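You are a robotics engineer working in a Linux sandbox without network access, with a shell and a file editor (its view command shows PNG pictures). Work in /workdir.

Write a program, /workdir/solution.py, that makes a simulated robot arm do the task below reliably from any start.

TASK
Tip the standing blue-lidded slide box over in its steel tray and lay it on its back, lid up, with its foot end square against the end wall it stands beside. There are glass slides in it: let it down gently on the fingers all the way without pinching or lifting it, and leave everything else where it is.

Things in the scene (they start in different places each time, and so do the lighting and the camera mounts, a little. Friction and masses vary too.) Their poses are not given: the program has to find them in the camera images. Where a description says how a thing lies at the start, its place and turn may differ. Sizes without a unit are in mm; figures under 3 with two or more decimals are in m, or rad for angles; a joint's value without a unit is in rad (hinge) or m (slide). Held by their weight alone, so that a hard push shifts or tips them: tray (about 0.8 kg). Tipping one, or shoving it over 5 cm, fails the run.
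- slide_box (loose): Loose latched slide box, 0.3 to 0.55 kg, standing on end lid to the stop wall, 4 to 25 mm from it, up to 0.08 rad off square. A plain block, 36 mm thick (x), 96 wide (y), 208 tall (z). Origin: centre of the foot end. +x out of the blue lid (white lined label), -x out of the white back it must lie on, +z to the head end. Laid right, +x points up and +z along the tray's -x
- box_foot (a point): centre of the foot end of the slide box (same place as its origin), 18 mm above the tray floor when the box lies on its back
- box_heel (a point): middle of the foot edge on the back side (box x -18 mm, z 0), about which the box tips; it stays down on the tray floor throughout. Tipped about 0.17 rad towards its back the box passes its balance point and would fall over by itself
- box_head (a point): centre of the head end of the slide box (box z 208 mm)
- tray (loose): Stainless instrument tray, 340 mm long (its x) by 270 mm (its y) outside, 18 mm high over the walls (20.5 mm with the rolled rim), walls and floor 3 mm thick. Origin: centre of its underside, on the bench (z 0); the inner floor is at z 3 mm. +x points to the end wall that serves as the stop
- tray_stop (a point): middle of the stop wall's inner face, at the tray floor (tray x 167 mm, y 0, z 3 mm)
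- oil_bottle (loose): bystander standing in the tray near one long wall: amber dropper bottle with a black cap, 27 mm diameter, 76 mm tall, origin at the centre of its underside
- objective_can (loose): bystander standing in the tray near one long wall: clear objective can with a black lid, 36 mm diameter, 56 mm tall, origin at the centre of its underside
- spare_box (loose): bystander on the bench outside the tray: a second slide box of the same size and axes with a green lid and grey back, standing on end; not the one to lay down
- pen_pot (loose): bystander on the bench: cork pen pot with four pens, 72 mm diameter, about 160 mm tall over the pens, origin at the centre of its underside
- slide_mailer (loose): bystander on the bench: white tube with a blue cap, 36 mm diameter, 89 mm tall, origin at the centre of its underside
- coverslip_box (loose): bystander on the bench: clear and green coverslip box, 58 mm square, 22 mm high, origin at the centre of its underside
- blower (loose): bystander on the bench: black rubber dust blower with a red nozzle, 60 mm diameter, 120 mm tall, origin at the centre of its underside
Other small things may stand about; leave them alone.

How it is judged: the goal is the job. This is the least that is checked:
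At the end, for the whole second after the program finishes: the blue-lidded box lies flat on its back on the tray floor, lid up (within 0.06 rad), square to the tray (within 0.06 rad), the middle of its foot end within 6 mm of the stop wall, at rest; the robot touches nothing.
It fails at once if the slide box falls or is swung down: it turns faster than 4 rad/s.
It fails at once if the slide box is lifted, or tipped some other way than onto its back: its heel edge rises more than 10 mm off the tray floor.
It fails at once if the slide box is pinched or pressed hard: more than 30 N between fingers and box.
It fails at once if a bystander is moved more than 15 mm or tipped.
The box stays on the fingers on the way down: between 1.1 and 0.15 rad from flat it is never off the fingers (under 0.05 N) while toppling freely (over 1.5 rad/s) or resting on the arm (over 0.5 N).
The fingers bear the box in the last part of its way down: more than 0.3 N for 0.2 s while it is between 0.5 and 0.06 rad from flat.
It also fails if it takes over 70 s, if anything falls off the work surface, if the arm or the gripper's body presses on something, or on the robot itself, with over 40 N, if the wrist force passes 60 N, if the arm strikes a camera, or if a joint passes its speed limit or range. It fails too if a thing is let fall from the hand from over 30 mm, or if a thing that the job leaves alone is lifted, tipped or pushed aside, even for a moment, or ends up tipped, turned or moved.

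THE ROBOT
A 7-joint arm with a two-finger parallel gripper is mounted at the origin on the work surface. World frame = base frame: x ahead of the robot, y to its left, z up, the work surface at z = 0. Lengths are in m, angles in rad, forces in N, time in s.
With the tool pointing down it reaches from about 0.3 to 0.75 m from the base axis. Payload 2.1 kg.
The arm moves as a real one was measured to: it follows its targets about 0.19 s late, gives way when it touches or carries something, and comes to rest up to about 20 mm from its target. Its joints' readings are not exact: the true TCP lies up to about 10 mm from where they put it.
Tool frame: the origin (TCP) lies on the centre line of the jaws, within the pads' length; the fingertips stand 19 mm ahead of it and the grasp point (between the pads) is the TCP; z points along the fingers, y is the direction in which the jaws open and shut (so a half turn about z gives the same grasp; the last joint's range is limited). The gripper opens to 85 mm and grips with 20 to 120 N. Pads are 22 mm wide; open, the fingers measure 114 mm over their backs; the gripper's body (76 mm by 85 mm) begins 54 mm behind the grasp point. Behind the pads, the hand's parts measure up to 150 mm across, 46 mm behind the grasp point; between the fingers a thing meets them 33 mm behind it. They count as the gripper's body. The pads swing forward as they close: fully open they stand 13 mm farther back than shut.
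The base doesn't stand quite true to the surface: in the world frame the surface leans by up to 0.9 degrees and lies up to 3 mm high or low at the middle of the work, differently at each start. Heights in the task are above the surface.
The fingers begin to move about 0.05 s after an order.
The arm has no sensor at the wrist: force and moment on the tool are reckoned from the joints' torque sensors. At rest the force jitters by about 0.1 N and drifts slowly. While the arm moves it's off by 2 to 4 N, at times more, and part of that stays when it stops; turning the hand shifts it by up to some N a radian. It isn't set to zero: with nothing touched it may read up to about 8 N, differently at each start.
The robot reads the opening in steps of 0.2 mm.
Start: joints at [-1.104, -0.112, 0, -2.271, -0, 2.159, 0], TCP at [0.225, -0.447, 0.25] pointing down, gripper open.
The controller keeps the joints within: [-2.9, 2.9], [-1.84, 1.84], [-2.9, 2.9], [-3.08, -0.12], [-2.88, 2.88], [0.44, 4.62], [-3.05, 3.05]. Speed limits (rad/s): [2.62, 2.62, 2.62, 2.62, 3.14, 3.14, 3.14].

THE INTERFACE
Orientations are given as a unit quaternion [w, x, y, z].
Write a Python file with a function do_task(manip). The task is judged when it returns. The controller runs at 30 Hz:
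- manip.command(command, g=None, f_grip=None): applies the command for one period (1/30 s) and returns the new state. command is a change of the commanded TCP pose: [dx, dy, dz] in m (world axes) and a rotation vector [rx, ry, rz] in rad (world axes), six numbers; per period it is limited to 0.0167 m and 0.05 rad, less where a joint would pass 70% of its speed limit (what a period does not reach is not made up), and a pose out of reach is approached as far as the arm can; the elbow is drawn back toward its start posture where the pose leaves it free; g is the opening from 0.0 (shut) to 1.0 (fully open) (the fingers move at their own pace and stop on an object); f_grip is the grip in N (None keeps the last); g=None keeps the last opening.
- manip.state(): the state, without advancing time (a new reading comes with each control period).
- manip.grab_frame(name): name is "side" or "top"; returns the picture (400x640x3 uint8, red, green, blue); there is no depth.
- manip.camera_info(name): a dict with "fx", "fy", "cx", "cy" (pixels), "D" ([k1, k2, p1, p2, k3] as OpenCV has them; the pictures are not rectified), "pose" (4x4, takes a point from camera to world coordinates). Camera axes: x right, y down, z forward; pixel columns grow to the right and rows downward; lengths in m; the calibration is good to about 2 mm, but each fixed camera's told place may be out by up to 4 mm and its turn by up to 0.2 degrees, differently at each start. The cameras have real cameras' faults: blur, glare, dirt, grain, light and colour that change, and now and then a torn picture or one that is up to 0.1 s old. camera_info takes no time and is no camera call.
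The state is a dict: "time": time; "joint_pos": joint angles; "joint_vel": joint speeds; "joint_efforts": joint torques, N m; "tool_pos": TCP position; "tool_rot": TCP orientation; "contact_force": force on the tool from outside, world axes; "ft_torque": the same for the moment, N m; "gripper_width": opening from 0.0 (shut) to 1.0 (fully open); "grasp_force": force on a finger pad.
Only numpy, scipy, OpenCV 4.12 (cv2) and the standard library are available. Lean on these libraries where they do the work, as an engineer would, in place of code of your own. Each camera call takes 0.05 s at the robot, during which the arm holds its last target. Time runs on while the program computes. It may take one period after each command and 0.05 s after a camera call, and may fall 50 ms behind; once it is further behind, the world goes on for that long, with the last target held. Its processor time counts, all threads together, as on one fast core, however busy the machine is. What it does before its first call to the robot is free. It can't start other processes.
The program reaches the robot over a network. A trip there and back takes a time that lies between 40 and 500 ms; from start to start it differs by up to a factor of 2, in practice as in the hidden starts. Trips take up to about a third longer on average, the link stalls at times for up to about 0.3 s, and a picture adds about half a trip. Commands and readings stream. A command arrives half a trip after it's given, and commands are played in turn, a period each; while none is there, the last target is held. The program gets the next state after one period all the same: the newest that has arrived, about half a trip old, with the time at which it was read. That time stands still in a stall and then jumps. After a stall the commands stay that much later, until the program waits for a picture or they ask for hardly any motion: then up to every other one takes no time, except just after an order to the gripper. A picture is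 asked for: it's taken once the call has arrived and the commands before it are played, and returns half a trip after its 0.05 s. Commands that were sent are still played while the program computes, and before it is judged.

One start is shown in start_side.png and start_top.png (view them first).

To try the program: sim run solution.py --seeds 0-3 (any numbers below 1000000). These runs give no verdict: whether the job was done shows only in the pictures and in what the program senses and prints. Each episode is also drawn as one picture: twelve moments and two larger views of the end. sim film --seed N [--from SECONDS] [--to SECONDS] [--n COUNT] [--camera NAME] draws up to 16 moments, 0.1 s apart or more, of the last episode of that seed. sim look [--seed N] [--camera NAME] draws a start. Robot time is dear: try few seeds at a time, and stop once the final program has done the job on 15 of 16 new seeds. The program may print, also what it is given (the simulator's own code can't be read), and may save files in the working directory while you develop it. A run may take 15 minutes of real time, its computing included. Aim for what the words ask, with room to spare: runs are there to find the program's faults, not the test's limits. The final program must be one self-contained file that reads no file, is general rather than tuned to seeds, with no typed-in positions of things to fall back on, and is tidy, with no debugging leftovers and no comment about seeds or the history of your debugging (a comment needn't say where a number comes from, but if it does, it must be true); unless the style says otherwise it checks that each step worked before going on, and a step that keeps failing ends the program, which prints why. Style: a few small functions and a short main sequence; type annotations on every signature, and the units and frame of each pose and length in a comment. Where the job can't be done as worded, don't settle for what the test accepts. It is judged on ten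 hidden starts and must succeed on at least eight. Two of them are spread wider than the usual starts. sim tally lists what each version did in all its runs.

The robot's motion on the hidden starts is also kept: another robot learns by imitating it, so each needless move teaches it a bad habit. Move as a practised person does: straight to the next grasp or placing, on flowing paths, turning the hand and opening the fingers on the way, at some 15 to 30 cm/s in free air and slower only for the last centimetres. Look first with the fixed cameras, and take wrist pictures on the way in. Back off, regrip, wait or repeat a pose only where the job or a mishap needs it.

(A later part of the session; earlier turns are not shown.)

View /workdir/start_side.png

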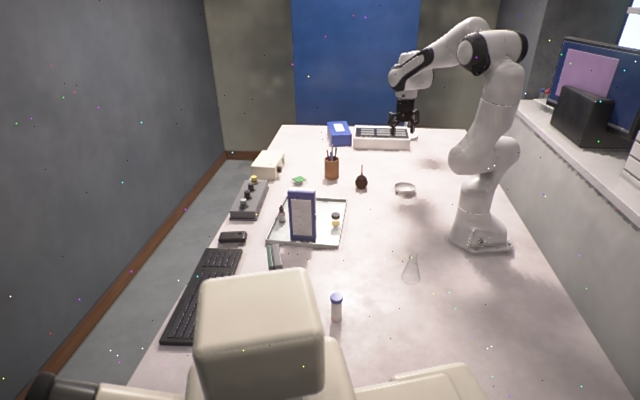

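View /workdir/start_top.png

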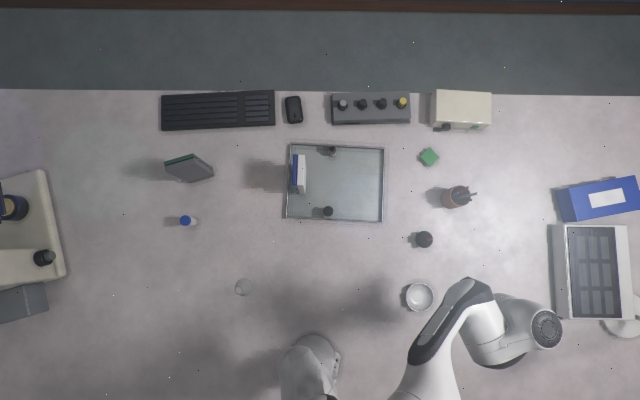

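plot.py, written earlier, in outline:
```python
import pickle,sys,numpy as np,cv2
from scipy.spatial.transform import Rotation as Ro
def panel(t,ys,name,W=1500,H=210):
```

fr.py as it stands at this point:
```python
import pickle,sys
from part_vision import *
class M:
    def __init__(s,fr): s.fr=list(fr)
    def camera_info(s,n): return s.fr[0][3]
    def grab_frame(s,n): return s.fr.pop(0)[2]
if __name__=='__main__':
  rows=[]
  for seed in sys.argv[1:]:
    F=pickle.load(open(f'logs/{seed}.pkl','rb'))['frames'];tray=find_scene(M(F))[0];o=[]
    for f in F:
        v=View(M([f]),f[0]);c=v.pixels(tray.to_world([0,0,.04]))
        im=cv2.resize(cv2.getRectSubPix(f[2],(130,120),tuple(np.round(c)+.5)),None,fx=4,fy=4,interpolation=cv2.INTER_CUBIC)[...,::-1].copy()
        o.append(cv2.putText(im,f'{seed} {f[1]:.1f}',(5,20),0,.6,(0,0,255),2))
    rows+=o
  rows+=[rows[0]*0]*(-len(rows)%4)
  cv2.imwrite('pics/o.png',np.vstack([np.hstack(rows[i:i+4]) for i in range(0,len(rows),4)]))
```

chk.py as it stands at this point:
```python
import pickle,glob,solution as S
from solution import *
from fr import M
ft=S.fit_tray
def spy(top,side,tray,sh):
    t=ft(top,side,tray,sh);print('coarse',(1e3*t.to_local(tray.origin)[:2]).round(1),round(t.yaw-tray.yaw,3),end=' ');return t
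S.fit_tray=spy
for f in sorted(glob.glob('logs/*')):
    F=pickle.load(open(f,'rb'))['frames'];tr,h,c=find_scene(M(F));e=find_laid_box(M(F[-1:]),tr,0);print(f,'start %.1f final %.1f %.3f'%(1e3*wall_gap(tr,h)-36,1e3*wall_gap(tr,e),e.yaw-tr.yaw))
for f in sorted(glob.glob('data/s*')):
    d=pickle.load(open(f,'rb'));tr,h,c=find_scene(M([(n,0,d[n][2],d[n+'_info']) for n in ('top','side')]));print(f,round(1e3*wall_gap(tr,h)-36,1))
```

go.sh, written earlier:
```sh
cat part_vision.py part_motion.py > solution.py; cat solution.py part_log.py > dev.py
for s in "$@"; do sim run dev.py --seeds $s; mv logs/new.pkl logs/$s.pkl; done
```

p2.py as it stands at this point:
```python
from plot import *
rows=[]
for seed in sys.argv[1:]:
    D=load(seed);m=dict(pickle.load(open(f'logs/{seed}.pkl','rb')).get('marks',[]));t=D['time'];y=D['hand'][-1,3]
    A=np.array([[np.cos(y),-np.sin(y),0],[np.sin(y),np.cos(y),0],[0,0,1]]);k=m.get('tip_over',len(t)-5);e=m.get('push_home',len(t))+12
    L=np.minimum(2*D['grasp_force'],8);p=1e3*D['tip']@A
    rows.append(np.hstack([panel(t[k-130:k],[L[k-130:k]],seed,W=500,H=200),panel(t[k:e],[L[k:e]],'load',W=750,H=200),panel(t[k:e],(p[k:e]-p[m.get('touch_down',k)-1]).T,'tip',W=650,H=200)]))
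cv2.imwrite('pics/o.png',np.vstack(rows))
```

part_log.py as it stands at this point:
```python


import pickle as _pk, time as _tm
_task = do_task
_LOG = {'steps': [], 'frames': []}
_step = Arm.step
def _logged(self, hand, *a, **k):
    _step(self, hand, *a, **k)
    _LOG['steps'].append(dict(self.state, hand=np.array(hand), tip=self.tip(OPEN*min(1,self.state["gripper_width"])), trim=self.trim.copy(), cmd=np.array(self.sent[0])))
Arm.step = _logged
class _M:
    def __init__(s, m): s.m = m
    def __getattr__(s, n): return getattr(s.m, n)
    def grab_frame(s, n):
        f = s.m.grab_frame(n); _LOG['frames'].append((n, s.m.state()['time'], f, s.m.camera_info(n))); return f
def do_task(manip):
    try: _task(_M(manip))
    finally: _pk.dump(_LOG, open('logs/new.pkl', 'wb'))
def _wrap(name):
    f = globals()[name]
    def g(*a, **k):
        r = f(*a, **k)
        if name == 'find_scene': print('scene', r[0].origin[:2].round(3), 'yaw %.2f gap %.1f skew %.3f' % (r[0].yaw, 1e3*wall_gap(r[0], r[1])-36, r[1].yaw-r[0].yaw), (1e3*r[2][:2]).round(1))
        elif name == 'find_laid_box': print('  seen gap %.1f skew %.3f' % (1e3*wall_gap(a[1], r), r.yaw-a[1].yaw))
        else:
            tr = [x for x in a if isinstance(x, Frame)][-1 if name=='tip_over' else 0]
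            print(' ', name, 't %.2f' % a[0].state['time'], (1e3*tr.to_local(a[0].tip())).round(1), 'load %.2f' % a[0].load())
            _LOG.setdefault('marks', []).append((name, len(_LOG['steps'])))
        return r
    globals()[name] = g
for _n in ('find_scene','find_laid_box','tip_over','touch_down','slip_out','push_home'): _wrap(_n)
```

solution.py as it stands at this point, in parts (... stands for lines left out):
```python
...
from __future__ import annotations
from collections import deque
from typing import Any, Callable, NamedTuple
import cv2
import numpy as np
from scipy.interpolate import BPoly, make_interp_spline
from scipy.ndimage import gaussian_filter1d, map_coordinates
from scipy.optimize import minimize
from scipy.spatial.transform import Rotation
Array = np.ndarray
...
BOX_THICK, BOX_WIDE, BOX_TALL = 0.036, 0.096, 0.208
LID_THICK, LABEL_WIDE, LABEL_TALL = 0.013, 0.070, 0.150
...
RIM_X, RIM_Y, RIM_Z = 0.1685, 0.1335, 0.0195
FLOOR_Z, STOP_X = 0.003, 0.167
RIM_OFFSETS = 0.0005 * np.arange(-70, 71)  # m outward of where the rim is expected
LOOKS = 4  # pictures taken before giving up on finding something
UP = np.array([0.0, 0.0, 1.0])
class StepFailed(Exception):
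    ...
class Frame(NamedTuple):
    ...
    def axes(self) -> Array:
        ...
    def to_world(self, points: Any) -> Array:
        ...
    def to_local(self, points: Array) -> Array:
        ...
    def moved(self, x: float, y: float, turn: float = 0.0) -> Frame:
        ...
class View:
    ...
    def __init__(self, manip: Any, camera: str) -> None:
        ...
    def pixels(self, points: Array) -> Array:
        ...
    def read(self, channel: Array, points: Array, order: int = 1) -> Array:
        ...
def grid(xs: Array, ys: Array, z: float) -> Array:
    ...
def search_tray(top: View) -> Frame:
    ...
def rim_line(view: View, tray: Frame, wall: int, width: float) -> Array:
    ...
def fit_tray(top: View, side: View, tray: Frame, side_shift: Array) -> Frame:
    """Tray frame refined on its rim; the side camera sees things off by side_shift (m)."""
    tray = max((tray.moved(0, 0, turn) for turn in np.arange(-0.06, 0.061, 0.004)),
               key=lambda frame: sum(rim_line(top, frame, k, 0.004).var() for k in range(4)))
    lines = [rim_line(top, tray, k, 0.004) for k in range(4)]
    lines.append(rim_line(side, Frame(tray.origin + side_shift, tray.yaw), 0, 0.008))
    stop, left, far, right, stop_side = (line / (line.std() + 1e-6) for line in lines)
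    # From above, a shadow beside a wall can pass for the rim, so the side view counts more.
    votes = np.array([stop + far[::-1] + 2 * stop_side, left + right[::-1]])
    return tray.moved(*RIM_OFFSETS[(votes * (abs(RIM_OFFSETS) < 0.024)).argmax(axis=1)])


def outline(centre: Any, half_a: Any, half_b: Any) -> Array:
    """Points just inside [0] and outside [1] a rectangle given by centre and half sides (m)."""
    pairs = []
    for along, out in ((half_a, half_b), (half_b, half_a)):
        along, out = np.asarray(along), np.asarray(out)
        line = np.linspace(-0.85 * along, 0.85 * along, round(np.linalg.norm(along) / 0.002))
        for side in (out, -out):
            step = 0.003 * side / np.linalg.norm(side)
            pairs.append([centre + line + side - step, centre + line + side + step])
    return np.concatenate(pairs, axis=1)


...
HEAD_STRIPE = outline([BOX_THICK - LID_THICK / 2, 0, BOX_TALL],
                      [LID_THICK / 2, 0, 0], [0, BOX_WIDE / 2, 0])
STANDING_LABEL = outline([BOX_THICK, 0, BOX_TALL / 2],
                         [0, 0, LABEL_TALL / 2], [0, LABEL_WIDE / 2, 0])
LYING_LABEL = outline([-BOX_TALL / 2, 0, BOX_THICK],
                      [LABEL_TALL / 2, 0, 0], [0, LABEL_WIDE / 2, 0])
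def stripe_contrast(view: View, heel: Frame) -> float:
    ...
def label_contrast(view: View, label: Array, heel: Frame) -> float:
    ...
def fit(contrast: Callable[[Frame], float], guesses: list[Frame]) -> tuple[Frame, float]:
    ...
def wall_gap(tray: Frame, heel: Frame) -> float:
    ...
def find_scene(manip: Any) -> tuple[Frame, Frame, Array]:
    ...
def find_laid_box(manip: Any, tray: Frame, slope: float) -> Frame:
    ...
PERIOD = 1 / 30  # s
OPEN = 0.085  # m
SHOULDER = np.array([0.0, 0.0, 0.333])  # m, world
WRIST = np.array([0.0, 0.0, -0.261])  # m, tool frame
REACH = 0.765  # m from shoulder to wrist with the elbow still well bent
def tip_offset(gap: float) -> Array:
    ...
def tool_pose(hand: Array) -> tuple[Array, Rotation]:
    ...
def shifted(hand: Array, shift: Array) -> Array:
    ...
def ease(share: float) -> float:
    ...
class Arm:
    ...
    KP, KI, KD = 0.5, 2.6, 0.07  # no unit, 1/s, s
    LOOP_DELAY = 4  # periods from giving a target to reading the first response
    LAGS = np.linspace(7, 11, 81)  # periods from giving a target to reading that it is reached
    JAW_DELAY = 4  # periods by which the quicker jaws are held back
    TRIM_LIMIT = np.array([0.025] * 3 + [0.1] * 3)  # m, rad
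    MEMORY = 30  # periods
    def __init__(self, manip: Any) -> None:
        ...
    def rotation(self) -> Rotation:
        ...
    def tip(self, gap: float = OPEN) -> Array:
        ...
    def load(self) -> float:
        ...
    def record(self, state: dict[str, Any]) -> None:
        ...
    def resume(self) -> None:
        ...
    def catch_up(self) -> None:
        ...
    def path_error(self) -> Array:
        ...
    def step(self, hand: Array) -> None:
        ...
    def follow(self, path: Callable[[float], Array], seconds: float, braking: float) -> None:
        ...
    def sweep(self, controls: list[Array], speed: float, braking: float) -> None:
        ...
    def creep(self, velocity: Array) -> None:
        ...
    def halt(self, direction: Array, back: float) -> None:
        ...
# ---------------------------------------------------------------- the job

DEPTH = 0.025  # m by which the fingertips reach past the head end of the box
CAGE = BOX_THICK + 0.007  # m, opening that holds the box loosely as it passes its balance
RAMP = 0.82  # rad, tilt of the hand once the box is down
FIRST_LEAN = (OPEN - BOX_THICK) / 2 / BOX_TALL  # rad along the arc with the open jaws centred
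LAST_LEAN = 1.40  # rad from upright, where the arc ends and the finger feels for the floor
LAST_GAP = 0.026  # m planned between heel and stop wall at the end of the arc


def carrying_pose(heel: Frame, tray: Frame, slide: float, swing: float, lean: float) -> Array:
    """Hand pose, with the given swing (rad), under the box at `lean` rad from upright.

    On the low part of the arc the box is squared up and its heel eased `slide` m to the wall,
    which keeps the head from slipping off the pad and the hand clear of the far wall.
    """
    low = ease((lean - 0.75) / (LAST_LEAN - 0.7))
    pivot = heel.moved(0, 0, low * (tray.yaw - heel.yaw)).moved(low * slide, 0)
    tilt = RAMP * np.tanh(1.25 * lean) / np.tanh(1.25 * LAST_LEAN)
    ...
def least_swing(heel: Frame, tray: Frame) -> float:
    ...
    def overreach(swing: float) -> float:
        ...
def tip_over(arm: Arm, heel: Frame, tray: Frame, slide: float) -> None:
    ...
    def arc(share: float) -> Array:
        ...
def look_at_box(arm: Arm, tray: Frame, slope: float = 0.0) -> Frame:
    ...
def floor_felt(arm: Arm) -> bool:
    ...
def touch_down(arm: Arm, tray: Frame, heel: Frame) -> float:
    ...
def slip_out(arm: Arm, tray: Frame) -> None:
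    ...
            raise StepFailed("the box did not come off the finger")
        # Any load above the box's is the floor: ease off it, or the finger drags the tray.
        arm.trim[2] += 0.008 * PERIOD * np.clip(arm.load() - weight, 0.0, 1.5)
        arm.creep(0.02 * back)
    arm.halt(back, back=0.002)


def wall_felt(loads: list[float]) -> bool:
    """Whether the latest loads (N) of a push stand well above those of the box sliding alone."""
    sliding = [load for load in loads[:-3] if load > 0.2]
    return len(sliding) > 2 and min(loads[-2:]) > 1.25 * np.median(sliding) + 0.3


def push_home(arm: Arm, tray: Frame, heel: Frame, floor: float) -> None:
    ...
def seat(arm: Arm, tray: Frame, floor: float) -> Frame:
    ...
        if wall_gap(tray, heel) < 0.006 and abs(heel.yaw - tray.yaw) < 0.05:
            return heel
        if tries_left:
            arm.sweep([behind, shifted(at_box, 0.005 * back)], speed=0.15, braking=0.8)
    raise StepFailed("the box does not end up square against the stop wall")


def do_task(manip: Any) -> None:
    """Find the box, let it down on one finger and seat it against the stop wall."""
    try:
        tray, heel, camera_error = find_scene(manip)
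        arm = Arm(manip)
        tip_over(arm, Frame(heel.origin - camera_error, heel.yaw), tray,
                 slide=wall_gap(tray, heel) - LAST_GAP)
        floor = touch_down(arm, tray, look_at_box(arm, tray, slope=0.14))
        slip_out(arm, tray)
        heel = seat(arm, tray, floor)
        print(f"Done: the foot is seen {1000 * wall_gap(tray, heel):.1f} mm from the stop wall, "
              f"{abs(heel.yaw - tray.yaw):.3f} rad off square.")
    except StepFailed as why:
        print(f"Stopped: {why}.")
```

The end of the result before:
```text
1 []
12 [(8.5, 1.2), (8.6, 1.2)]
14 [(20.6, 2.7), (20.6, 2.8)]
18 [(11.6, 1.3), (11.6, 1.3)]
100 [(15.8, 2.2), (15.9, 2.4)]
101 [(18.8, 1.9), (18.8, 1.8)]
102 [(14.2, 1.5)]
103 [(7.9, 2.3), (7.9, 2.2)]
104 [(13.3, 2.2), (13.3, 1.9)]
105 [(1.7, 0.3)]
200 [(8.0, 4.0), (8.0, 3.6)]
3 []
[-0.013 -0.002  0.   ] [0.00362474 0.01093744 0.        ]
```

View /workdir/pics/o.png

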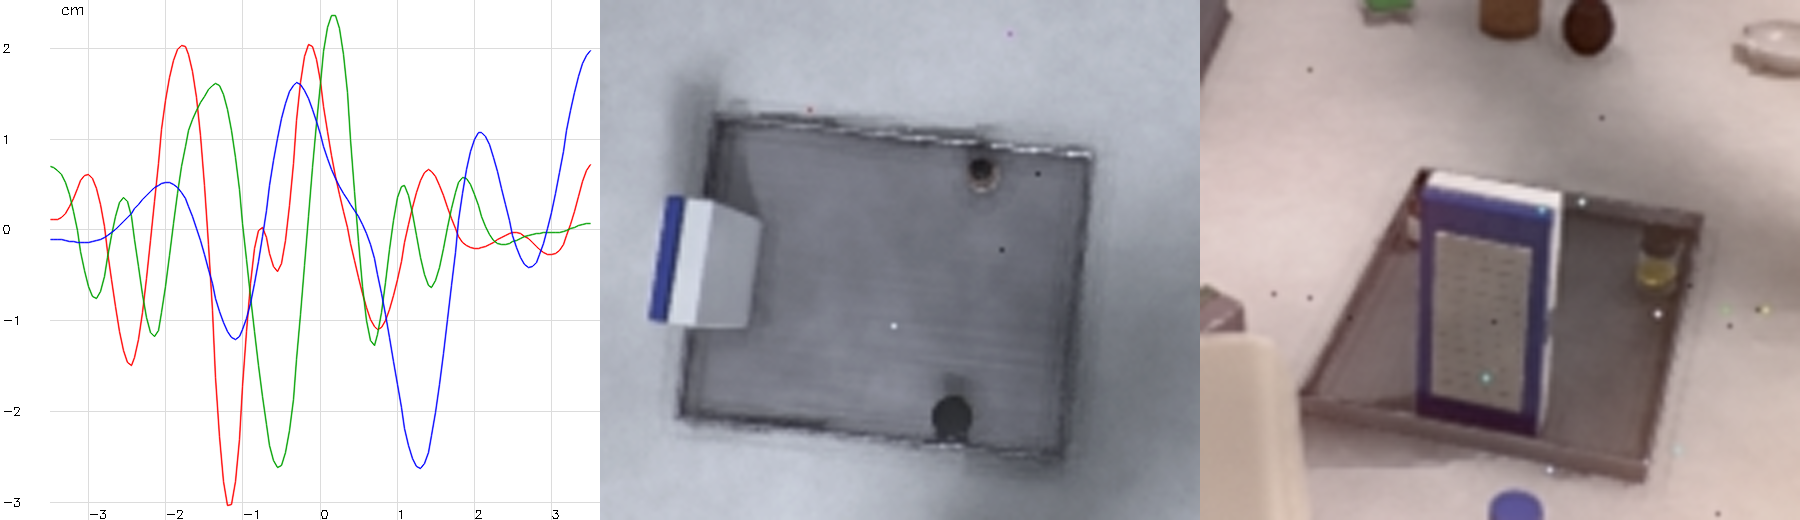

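```bash
cd /workdir; python3 - <<'E'
s=open('part_motion.py').read()
a=s.index('def wall_felt');b=s.index('def do_task')
s=s[:a]+'''def stopped_dead(arm: Arm) -> bool:
    """Whether the box was sliding and its load has just jumped, as it does at the wall."""
    before = arm.loads[-7:-3]
    sliding = min(before) > 0.2 and np.linalg.norm((arm.tips[-3] - arm.tips[-7])[:2]) > 0.001
    stopped = np.linalg.norm((arm.tips[-1] - arm.tips[-2])[:2]) < 0.0003
    return bool(sliding and stopped and min(arm.loads[-2:]) > 1.4 * max(before) + 0.2)


def going_heavily(loads: list[float]) -> bool:
    """Whether the latest loads (N) of a push stand well above those of the box sliding alone."""
    sliding = [load for load in loads[:-3] if load > 0.2]
    return len(sliding) > 2 and min(loads[-2:]) > 1.25 * np.median(sliding) + 0.3


def push_home(arm: Arm, tray: Frame, heel: Frame, floor: float, overrun: float) -> bool:
    """Push the lying box square to the stop wall; return whether it stopped dead there.

    `floor` is the tip's z on the tray floor (m, world). A push that only gets heavy ends near
    where the wall was seen, and none goes more than `overrun` m beyond it.
    """
    ahead, across, _ = tray.axes().T
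    start, gap, first = arm.hand[:3], wall_gap(tray, heel), len(arm.loads)
    goal = arm.tip() @ across + 0.7 * BOX_TALL * np.sin(heel.yaw - tray.yaw)
    contact, pushed = None, 0.0  # where the tip met the box (m, world), and its travel since (m)
    felt = False
    while not felt and (contact is None or pushed < gap + overrun):
        if going_heavily(arm.loads[first:]) and (pushed > gap - 0.005 or arm.load() > 7.0):
            break
        if (arm.hand[:3] - start) @ ahead > gap + 0.045:
            raise StepFailed("the finger could not push the box to the stop wall")
        speed = 0.022 if pushed < gap - 0.013 else 0.014
        steer = np.clip(4 * (goal - arm.hand[:3] @ across), -speed, speed)
        arm.creep(speed * ahead + steer * across + 3 * (floor + 0.005 - arm.hand[2]) * UP)
        if contact is not None:
            pushed = (arm.tip() - contact) @ ahead
            felt = pushed > gap - SIGHT_ERROR and stopped_dead(arm)
        elif arm.load() > 0.2:
            contact = arm.tip()
    arm.halt(ahead, back=0.003)
    return felt


def seat(arm: Arm, tray: Frame, floor: float) -> Frame:
    """Push the box home and lift the hand clear, again if need be; return the heel frame."""
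    back = -tray.axes()[:, 0]
    heel = look_at_box(arm, tray)
    for attempt in range(PUSHES):
        felt = push_home(arm, tray, heel, floor, overrun=0.002 if attempt else SIGHT_ERROR)
        at_box = arm.hand
        behind = shifted(at_box, 0.022 * back + 0.005 * UP)
        arm.sweep([behind, shifted(at_box, 0.035 * back + 0.06 * UP)], speed=0.18, braking=0.5)
        heel = look_at_box(arm, tray)
        at_wall = wall_gap(tray, heel) < (SIGHT_ERROR if felt else 0.006)
        if at_wall and abs(heel.yaw - tray.yaw) < 0.05:
            return heel
        if attempt + 1 < PUSHES:
            arm.sweep([behind, shifted(at_box, 0.005 * back)], speed=0.15, braking=0.8)
    raise StepFailed("the box does not end up square against the stop wall")


'''+s[b:]
s=s.replace("at the end of the arc\n\n\ndef carrying","at the end of the arc\nSIGHT_ERROR = 0.011  # m by which the cameras may misplace the stop wall\nPUSHES = 3  # tries at seating the box\n\n\ndef carrying")
open('part_motion.py','w').write(s)
E
cat part_vision.py part_motion.py > solution.py; sim run solution.py --seeds 200 | grep -v drawn; sim tally | tail -1;  sim run solution.py --seeds 300-303| grep -v -e printed; sim tally | tail -1
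```

```text
seed 200: ran (14.69 s, 0.21 s of it while the program computed)
  peaks (forces smoothed over 0.04 s; joint_speed as a share of its limit): {'wrist_N': 4.98, 'joint_speed': 0.26}
  printed:
    Done: the foot is seen 6.7 mm from the stop wall, 0.001 rad off square.
1 run
version 15, solution.py as it stands: 1 runs, on seeds 200; peak wrist force 5 N, highest fall 0 mm, largest shift of a thing to be left alone 0 mm
seed 300: ran (14.17 s, 0.21 s of it while the program computed)
  peaks (forces smoothed over 0.04 s; joint_speed as a share of its limit): {'wrist_N': 2.68, 'joint_speed': 0.2}
    Done: the foot is seen 7.6 mm from the stop wall, 0.016 rad off square.
seed 301: ran (15.43 s, 0.2 s of it while the program computed)
  peaks (forces smoothed over 0.04 s; joint_speed as a share of its limit): {'wrist_N': 3.27, 'joint_speed': 0.19}
    Done: the foot is seen 0.7 mm from the stop wall, 0.029 rad off square.
seed 302: ran (15.1 s, 0.21 s of it while the program computed)
  peaks (forces smoothed over 0.04 s; joint_speed as a share of its limit): {'wrist_N': 2.57, 'joint_speed': 0.21}
    Done: the foot is seen 7.5 mm from the stop wall, 0.009 rad off square.
seed 303: ran (15.37 s, 0.26 s of it while the program computed)
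  peaks (forces smoothed over 0.04 s; joint_speed as a share of its limit): {'wrist_N': 5.01, 'joint_speed': 0.19}
    Done: the foot is seen 1.1 mm from the stop wall, 0.005 rad off square.
seed 300 drawn, picture: /workdir/pics/film_43_300.png
seed 301 drawn, picture: /workdir/pics/film_43_301.png
seed 302 drawn, picture: /workdir/pics/film_43_302.png
seed 303 drawn, picture: /workdir/pics/film_43_303.png
4 run
version 15, solution.py as it stands: 5 runs, on seeds 200,300-303; peak wrist force 5 N, highest fall 0 mm, largest shift of a thing to be left alone 1 mm
```

```bash
cd /workdir; sed -i "s/    try: _task(_M(manip))/    try: _task(_M(manip)); _M(manip).grab_frame('side')/" part_log.py; bash go.sh 300 302; python3 p2.py 300 302; python3 - <<'E'
from plot import *
import solution as S
from solution import *
from fr import M
ft=S.fit_tray
def spy(top,side,tray,sh):
    T=ft(top,side,tray,sh)
    ls=[rim_line(top,T,0,.004),rim_line(top,T,2,.004)[::-1],rim_line(side,Frame(T.origin+sh,T.yaw),0,.008)]
    print(T.to_local(tray.origin),sh);global P;P=panel(RIM_OFFSETS*100,[l/l.std() for l in ls],'cm',W=460,H=480);return T
S.fit_tray=spy;rows=[cv2.imread('pics/o.png')]
for s in (300,302):
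    F=pickle.load(open(f'logs/{s}.pkl','rb'))['frames'];T=find_scene(M(F))[0];o=[P]
    for f in (F[1],F[-2],F[-1]):
        c=np.round(View(M([f]),f[0]).pixels(T.to_world([.13,0,.02])))+.5
        o.append(cv2.resize(cv2.getRectSubPix(f[2],(80,80),tuple(c)),None,fx=6,fy=6,interpolation=cv2.INTER_CUBIC)[...,::-1])
    rows.append(np.hstack(o))
cv2.imwrite('pics/o.png',np.vstack(rows))
E
```

View /workdir/pics/o.png

```text
seed 300: ran (14.58 s, 0.48 s of it while the program computed)
  peaks (forces smoothed over 0.04 s; joint_speed as a share of its limit): {'wrist_N': 2.61, 'joint_speed': 0.2}
    scene [ 0.439 -0.095] yaw 1.50 gap 16.9 skew 0.050 [0.3 1.2]
      tip_over t 7.95 [-47.1  10.1  24. ] load 1.31
      seen gap 20.9 skew 0.016
      touch_down t 9.61 [-47.4  10.5   6.4] load 3.67
      slip_out t 10.91 [-69.9  12.7   9.4] load 0.00
      seen gap 19.8 skew -0.007
      push_home t 12.06 [-55.    9.9  11.1] load 2.26
      seen gap 7.6 skew -0.010
    Done: the foot is seen 7.6 mm from the stop wall, 0.010 rad off square.
seed 302: ran (15.46 s, 0.45 s of it while the program computed)
  peaks (forces smoothed over 0.04 s; joint_speed as a share of its limit): {'wrist_N': 2.47, 'joint_speed': 0.21}
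    scene [0.464 0.045] yaw 1.71 gap 28.9 skew 0.040 [-0.1 -1.4]
      tip_over t 8.83 [-44.9  -6.5  23.6] load 1.36
      seen gap 21.4 skew 0.017
      touch_down t 10.43 [-44.4  -5.7   6.9] load 3.55
      slip_out t 11.69 [-67.6  -3.4   9.1] load 0.00
      seen gap 21.0 skew -0.006
      push_home t 12.88 [-51.7  -5.5  12.7] load 2.64
      seen gap 7.5 skew -0.007
    Done: the foot is seen 7.5 mm from the stop wall, 0.007 rad off square.
[-0.0085 -0.01    0.    ] [-0.00070787 -0.0040889   0.        ]
[-0.0095 -0.001   0.    ] [-0.00023001  0.00469489  0.        ]
```

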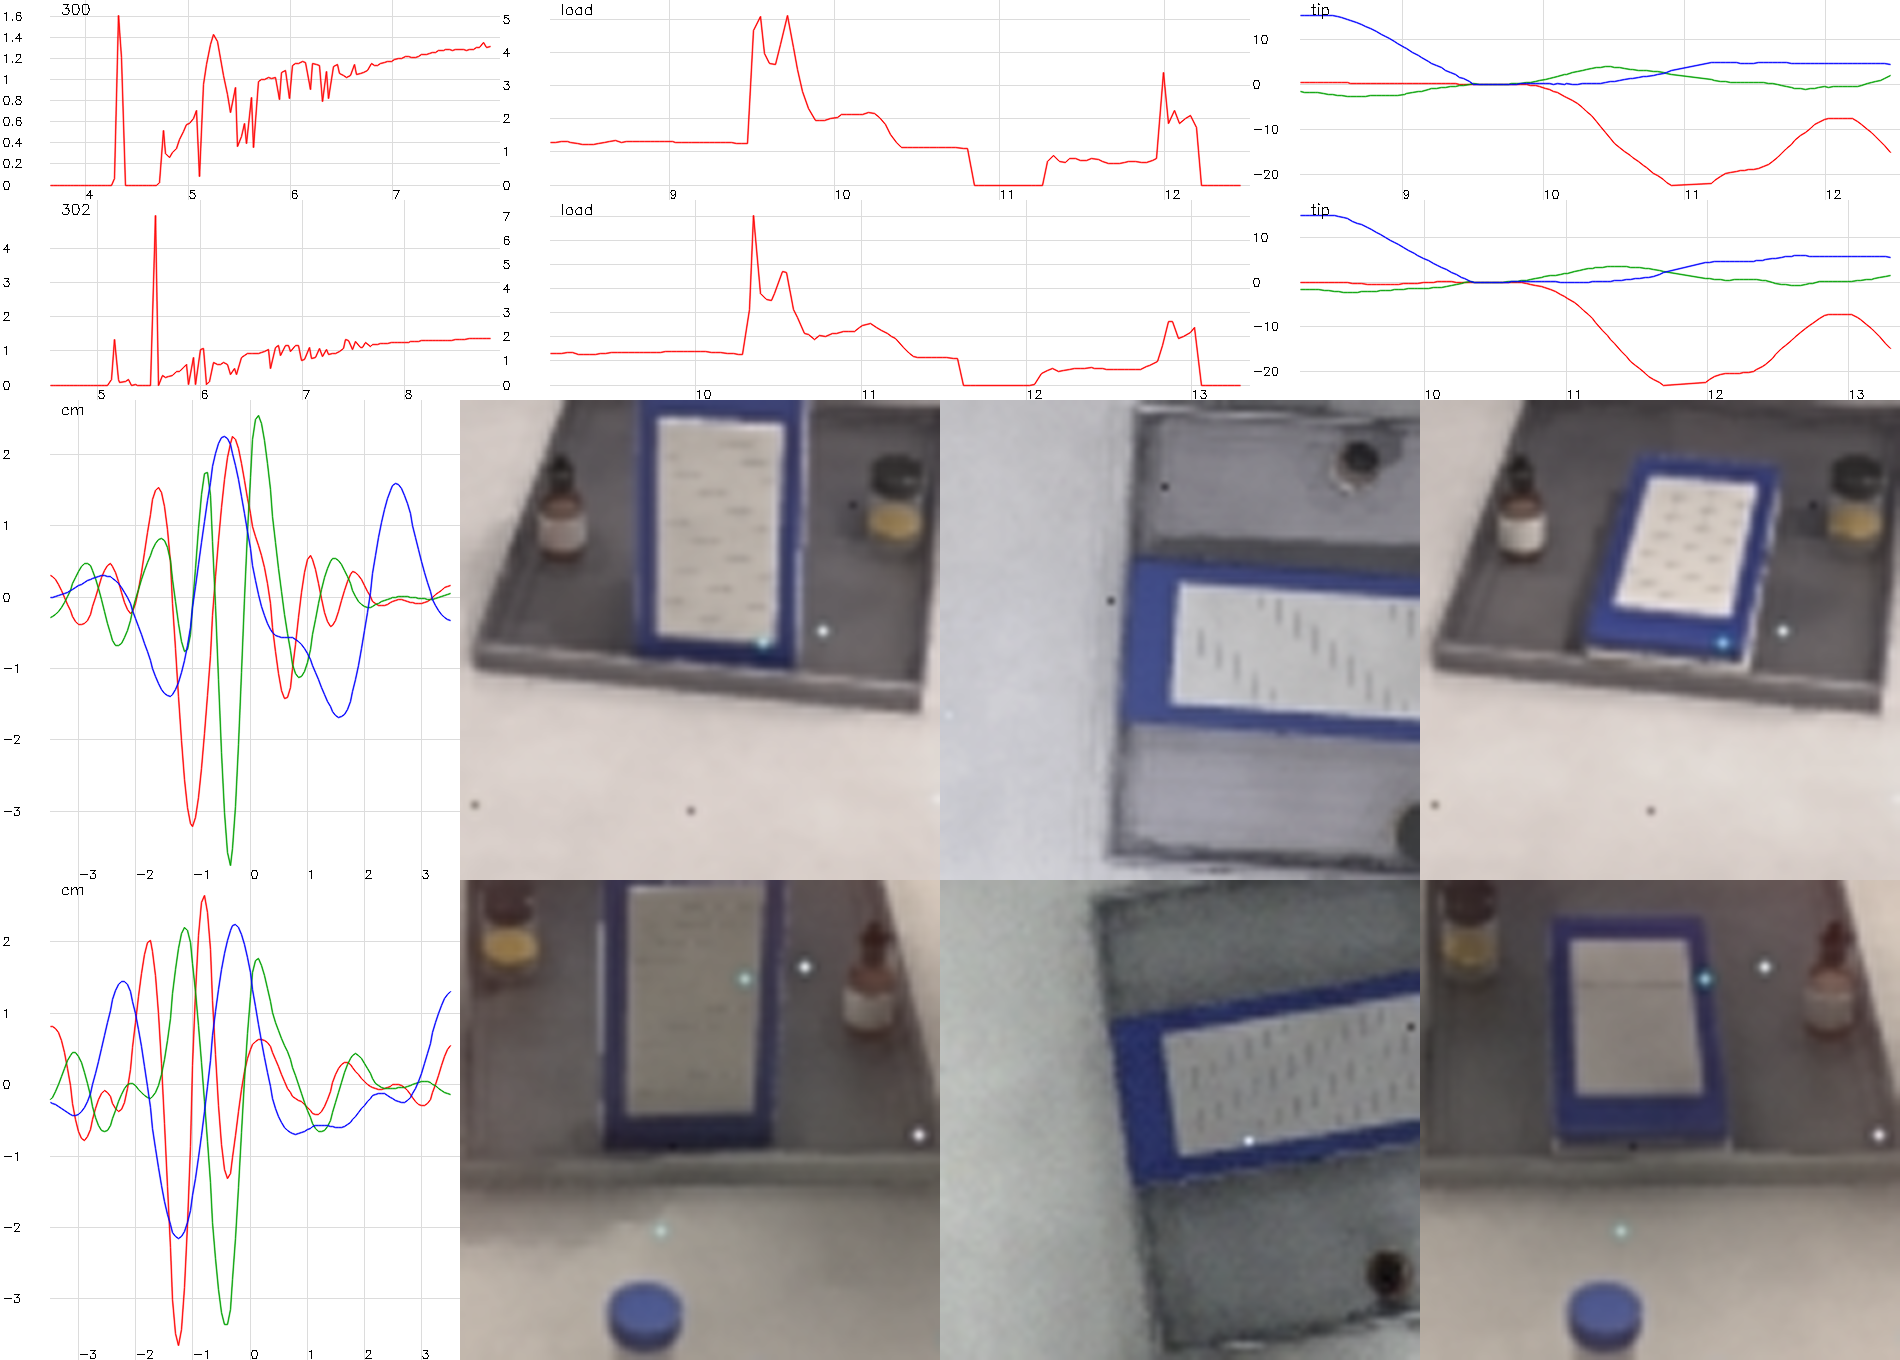

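```bash
cd /workdir; python3 - <<'E'
s=open('part_vision.py').read()
a=s.index('    # From above, a shadow');b=s.index('def outline')
s=s[:a]+'''    votes = np.array([stop + far[::-1] + 2 * stop_side, left + right[::-1]])
    x, y = RIM_OFFSETS[(votes * (abs(RIM_OFFSETS) < 0.024)).argmax(axis=1)]
    # From above, a shadow beside a wall can pass for the rim: the side view has the last word.
    x = RIM_OFFSETS[np.where(abs(RIM_OFFSETS - x) < 0.006, stop_side, -np.inf).argmax()]
    return tray.moved(x, y)


'''+s[b:]
open('part_vision.py','w').write(s)
E
cat part_vision.py part_motion.py > solution.py; sed -i "s/M(F\[-1:\])/M([f for f in F if f[0]=='top'][-1:])/" chk.py; python3 chk.py | sed 's/.*\(logs\|data\)/\1/'
```

```text
logs/1.pkl start 19.2 final 0.4 -0.028
logs/100.pkl start 6.3 final 2.0 -0.025
logs/101.pkl start 19.7 final 2.9 -0.021
logs/102.pkl start 11.8 final -3.3 0.006
logs/103.pkl start 9.7 final 2.9 -0.015
logs/104.pkl start 17.1 final -0.4 -0.032
logs/105.pkl start 17.7 final 0.4 -0.016
logs/12.pkl start 16.0 final -1.0 -0.021
logs/14.pkl start 12.2 final 3.1 -0.016
logs/18.pkl start 8.7 final -5.2 -0.031
logs/200.pkl start 17.4 final -2.7 -0.004
logs/3.pkl start 25.9 final 5.0 -0.020
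logs/300.pkl start 12.4 final 3.1 -0.010
logs/302.pkl start 26.4 final 5.0 -0.006
data/s0.pkl 11.7
data/s1.pkl 19.2
data/s12.pkl 16.0
data/s14.pkl 12.2
data/s16.pkl 12.9
data/s18.pkl 8.7
data/s19.pkl 20.0
data/s20.pkl 16.8
data/s21.pkl 10.7
data/s3.pkl 25.9
data/s5.pkl 27.0
data/s51.pkl 10.6
```

```bash
cd /workdir; for r in 400-403 404-407; do sim run solution.py --seeds $r | grep -v -e printed -e drawn; sim tally | tail -1; done
```

```text
seed 400: ran (15.18 s, 0.2 s of it while the program computed)
  peaks (forces smoothed over 0.04 s; joint_speed as a share of its limit): {'wrist_N': 2.79, 'joint_speed': 0.2}
    Done: the foot is seen 1.2 mm from the stop wall, 0.020 rad off square.
seed 401: ran (15.68 s, 0.21 s of it while the program computed)
  peaks (forces smoothed over 0.04 s; joint_speed as a share of its limit): {'wrist_N': 2.44, 'joint_speed': 0.22}
    Done: the foot is seen -2.1 mm from the stop wall, 0.012 rad off square.
seed 402: ran (15.55 s, 0.21 s of it while the program computed)
  peaks (forces smoothed over 0.04 s; joint_speed as a share of its limit): {'wrist_N': 3.54, 'joint_speed': 0.26}
    Done: the foot is seen 1.3 mm from the stop wall, 0.006 rad off square.
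seed 403: ran (16.02 s, 0.21 s of it while the program computed)
  peaks (forces smoothed over 0.04 s; joint_speed as a share of its limit): {'wrist_N': 3.13, 'joint_speed': 0.2}
    Done: the foot is seen 2.3 mm from the stop wall, 0.020 rad off square.
4 run
version 17, solution.py as it stands: 4 runs, on seeds 400-403; peak wrist force 4 N, highest fall 0 mm, largest shift of a thing to be left alone 0 mm
seed 404: ran (15.34 s, 0.2 s of it while the program computed)
  peaks (forces smoothed over 0.04 s; joint_speed as a share of its limit): {'wrist_N': 2.4, 'joint_speed': 0.17}
    Done: the foot is seen 4.6 mm from the stop wall, 0.016 rad off square.
seed 405: ran (15.67 s, 0.21 s of it while the program computed)
  peaks (forces smoothed over 0.04 s; joint_speed as a share of its limit): {'wrist_N': 2.61, 'joint_speed': 0.21}
    Done: the foot is seen 3.6 mm from the stop wall, 0.010 rad off square.
seed 406: ran (15.57 s, 0.2 s of it while the program computed)
  peaks (forces smoothed over 0.04 s; joint_speed as a share of its limit): {'wrist_N': 3.3, 'joint_speed': 0.17}
    Done: the foot is seen 1.6 mm from the stop wall, 0.005 rad off square.
seed 407: ran (16.02 s, 0.2 s of it while the program computed)
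  peaks (forces smoothed over 0.04 s; joint_speed as a share of its limit): {'wrist_N': 3.68, 'joint_speed': 0.19}
    Done: the foot is seen 3.0 mm from the stop wall, 0.007 rad off square.
4 run
version 17, solution.py as it stands: 8 runs, on seeds 400-407; peak wrist force 4 N, highest fall 0 mm, largest shift of a thing to be left alone 0 mm
```

```bash
cd /workdir; for r in 408-411 412-415; do sim run solution.py --seeds $r | grep -v -e printed -e drawn; sim tally | tail -1; done
python3 - <<'E'
import cv2,glob,numpy as np
o=[]
for s in range(400,416):
    im=cv2.imread(glob.glob(f'pics/film_*_{s}.png')[0])
    o.append(cv2.putText(cv2.resize(im[820:1000,180:400],None,fx=2,fy=2,interpolation=cv2.INTER_CUBIC),str(s),(5,20),0,.6,(0,0,255),2))
cv2.imwrite('pics/o.png',np.vstack([np.hstack(o[i:i+4]) for i in range(0,16,4)]))
E
sim film --seed 415 --from 4 --to 13.5 --n 12 --camera side
```

View /workdir/pics/o.png

```text
seed 408: ran (14.61 s, 0.19 s of it while the program computed)
  peaks (forces smoothed over 0.04 s; joint_speed as a share of its limit): {'wrist_N': 3.03, 'joint_speed': 0.21}
    Done: the foot is seen 2.4 mm from the stop wall, 0.023 rad off square.
seed 409: ran (15.0 s, 0.21 s of it while the program computed)
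  peaks (forces smoothed over 0.04 s; joint_speed as a share of its limit): {'wrist_N': 2.66, 'joint_speed': 0.19}
    Done: the foot is seen 3.5 mm from the stop wall, 0.019 rad off square.
seed 410: ran (15.65 s, 0.2 s of it while the program computed)
  peaks (forces smoothed over 0.04 s; joint_speed as a share of its limit): {'wrist_N': 2.6, 'joint_speed': 0.23}
    Done: the foot is seen 1.5 mm from the stop wall, 0.003 rad off square.
seed 411: ran (15.58 s, 0.19 s of it while the program computed)
  peaks (forces smoothed over 0.04 s; joint_speed as a share of its limit): {'wrist_N': 3.04, 'joint_speed': 0.22}
    Done: the foot is seen 1.3 mm from the stop wall, 0.006 rad off square.
4 run
version 17, solution.py as it stands: 12 runs, on seeds 400-411; peak wrist force 4 N, highest fall 0 mm, largest shift of a thing to be left alone 0 mm
seed 412: ran (15.52 s, 0.2 s of it while the program computed)
  peaks (forces smoothed over 0.04 s; joint_speed as a share of its limit): {'wrist_N': 2.4, 'joint_speed': 0.22}
    Done: the foot is seen -0.3 mm from the stop wall, 0.003 rad off square.
seed 413: ran (15.37 s, 0.19 s of it while the program computed)
  peaks (forces smoothed over 0.04 s; joint_speed as a share of its limit): {'wrist_N': 4.74, 'joint_speed': 0.25}
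    Done: the foot is seen -3.3 mm from the stop wall, 0.001 rad off square.
seed 414: ran (15.47 s, 0.2 s of it while the program computed)
  peaks (forces smoothed over 0.04 s; joint_speed as a share of its limit): {'wrist_N': 2.4, 'joint_speed': 0.17}
    Done: the foot is seen 5.6 mm from the stop wall, 0.009 rad off square.
seed 415: ran (15.56 s, 0.21 s of it while the program computed)
  peaks (forces smoothed over 0.04 s; joint_speed as a share of its limit): {'wrist_N': 2.75, 'joint_speed': 0.22}
    Done: the foot is seen 3.8 mm from the stop wall, 0.010 rad off square.
4 run
version 17, solution.py as it stands: 16 runs, on seeds 400-415; peak wrist force 5 N, highest fall 0 mm, largest shift of a thing to be left alone 1 mm
picture: /workdir/pics/part_0_415.png
```

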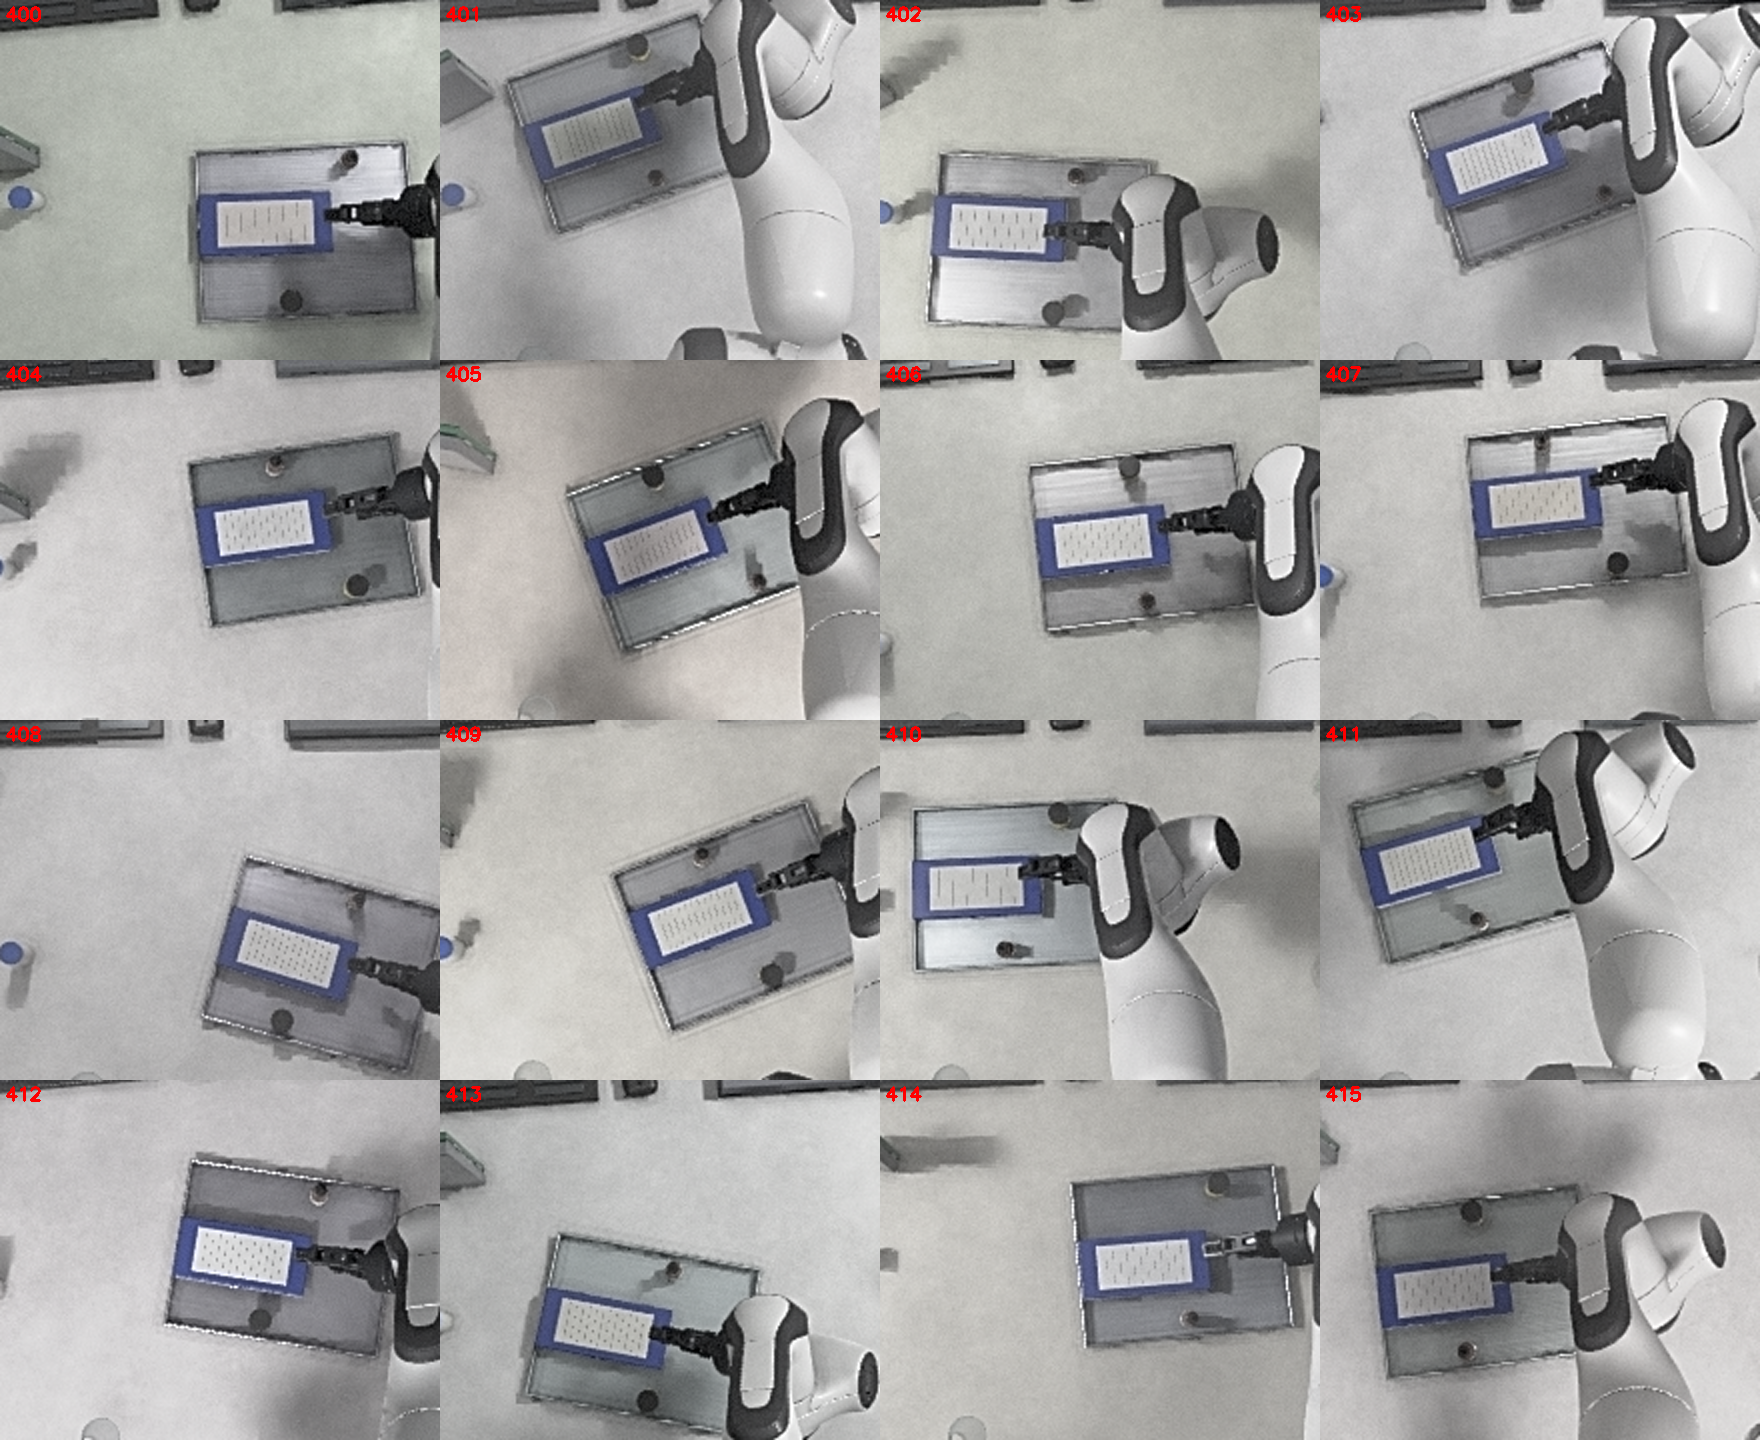

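View /workdir/pics/part_0_415.png

```bash
cd /workdir; wc -l solution.py; grep -n -i -E "seed|debug|open\(|print|pickle" solution.py; python3 - <<'E'
import ast,re
s=open('solution.py').read();t=ast.parse(s)
for n in ast.walk(t):
    if isinstance(n,ast.FunctionDef):
        if n.returns is None or any(a.annotation is None and a.arg!='self' for a in n.args.args): print('untyped',n.name)
        if len(re.findall(r'\b'+n.name+r'\b',s))<2: print('unused',n.name)
print([c for c in set(re.findall(r'\b[A-Z_]{4,}\b',s)) if s.count(c)<2])
E
sim tally | tail -1
```

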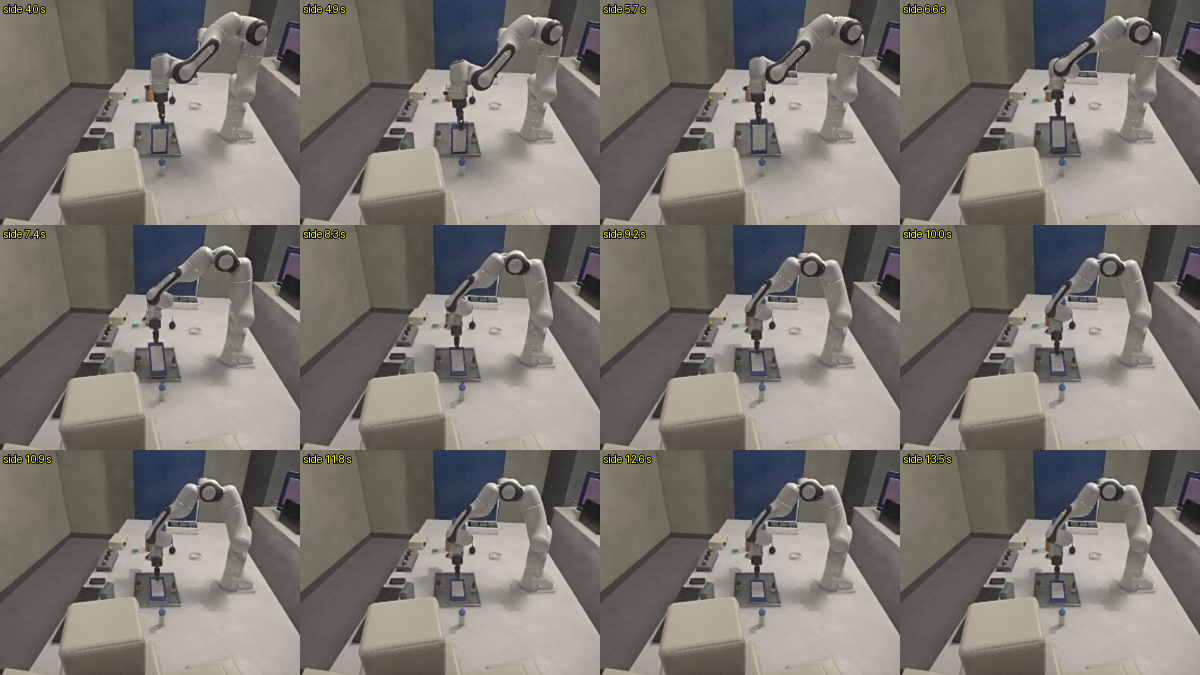

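```text
554 solution.py
462:        print("Warning: the box left the finger before the finger reached the floor.")
551:        print(f"Done: the foot is seen {1000 * wall_gap(tray, heel):.1f} mm from the stop wall, "
554:        print(f"Stopped: {why}.")
unused do_task
['BORDER_REPLICATE', 'INTER_CUBIC']
version 17, solution.py as it stands: 16 runs, on seeds 400-415; peak wrist force 5 N, highest fall 0 mm, largest shift of a thing to be left alone 1 mm
```

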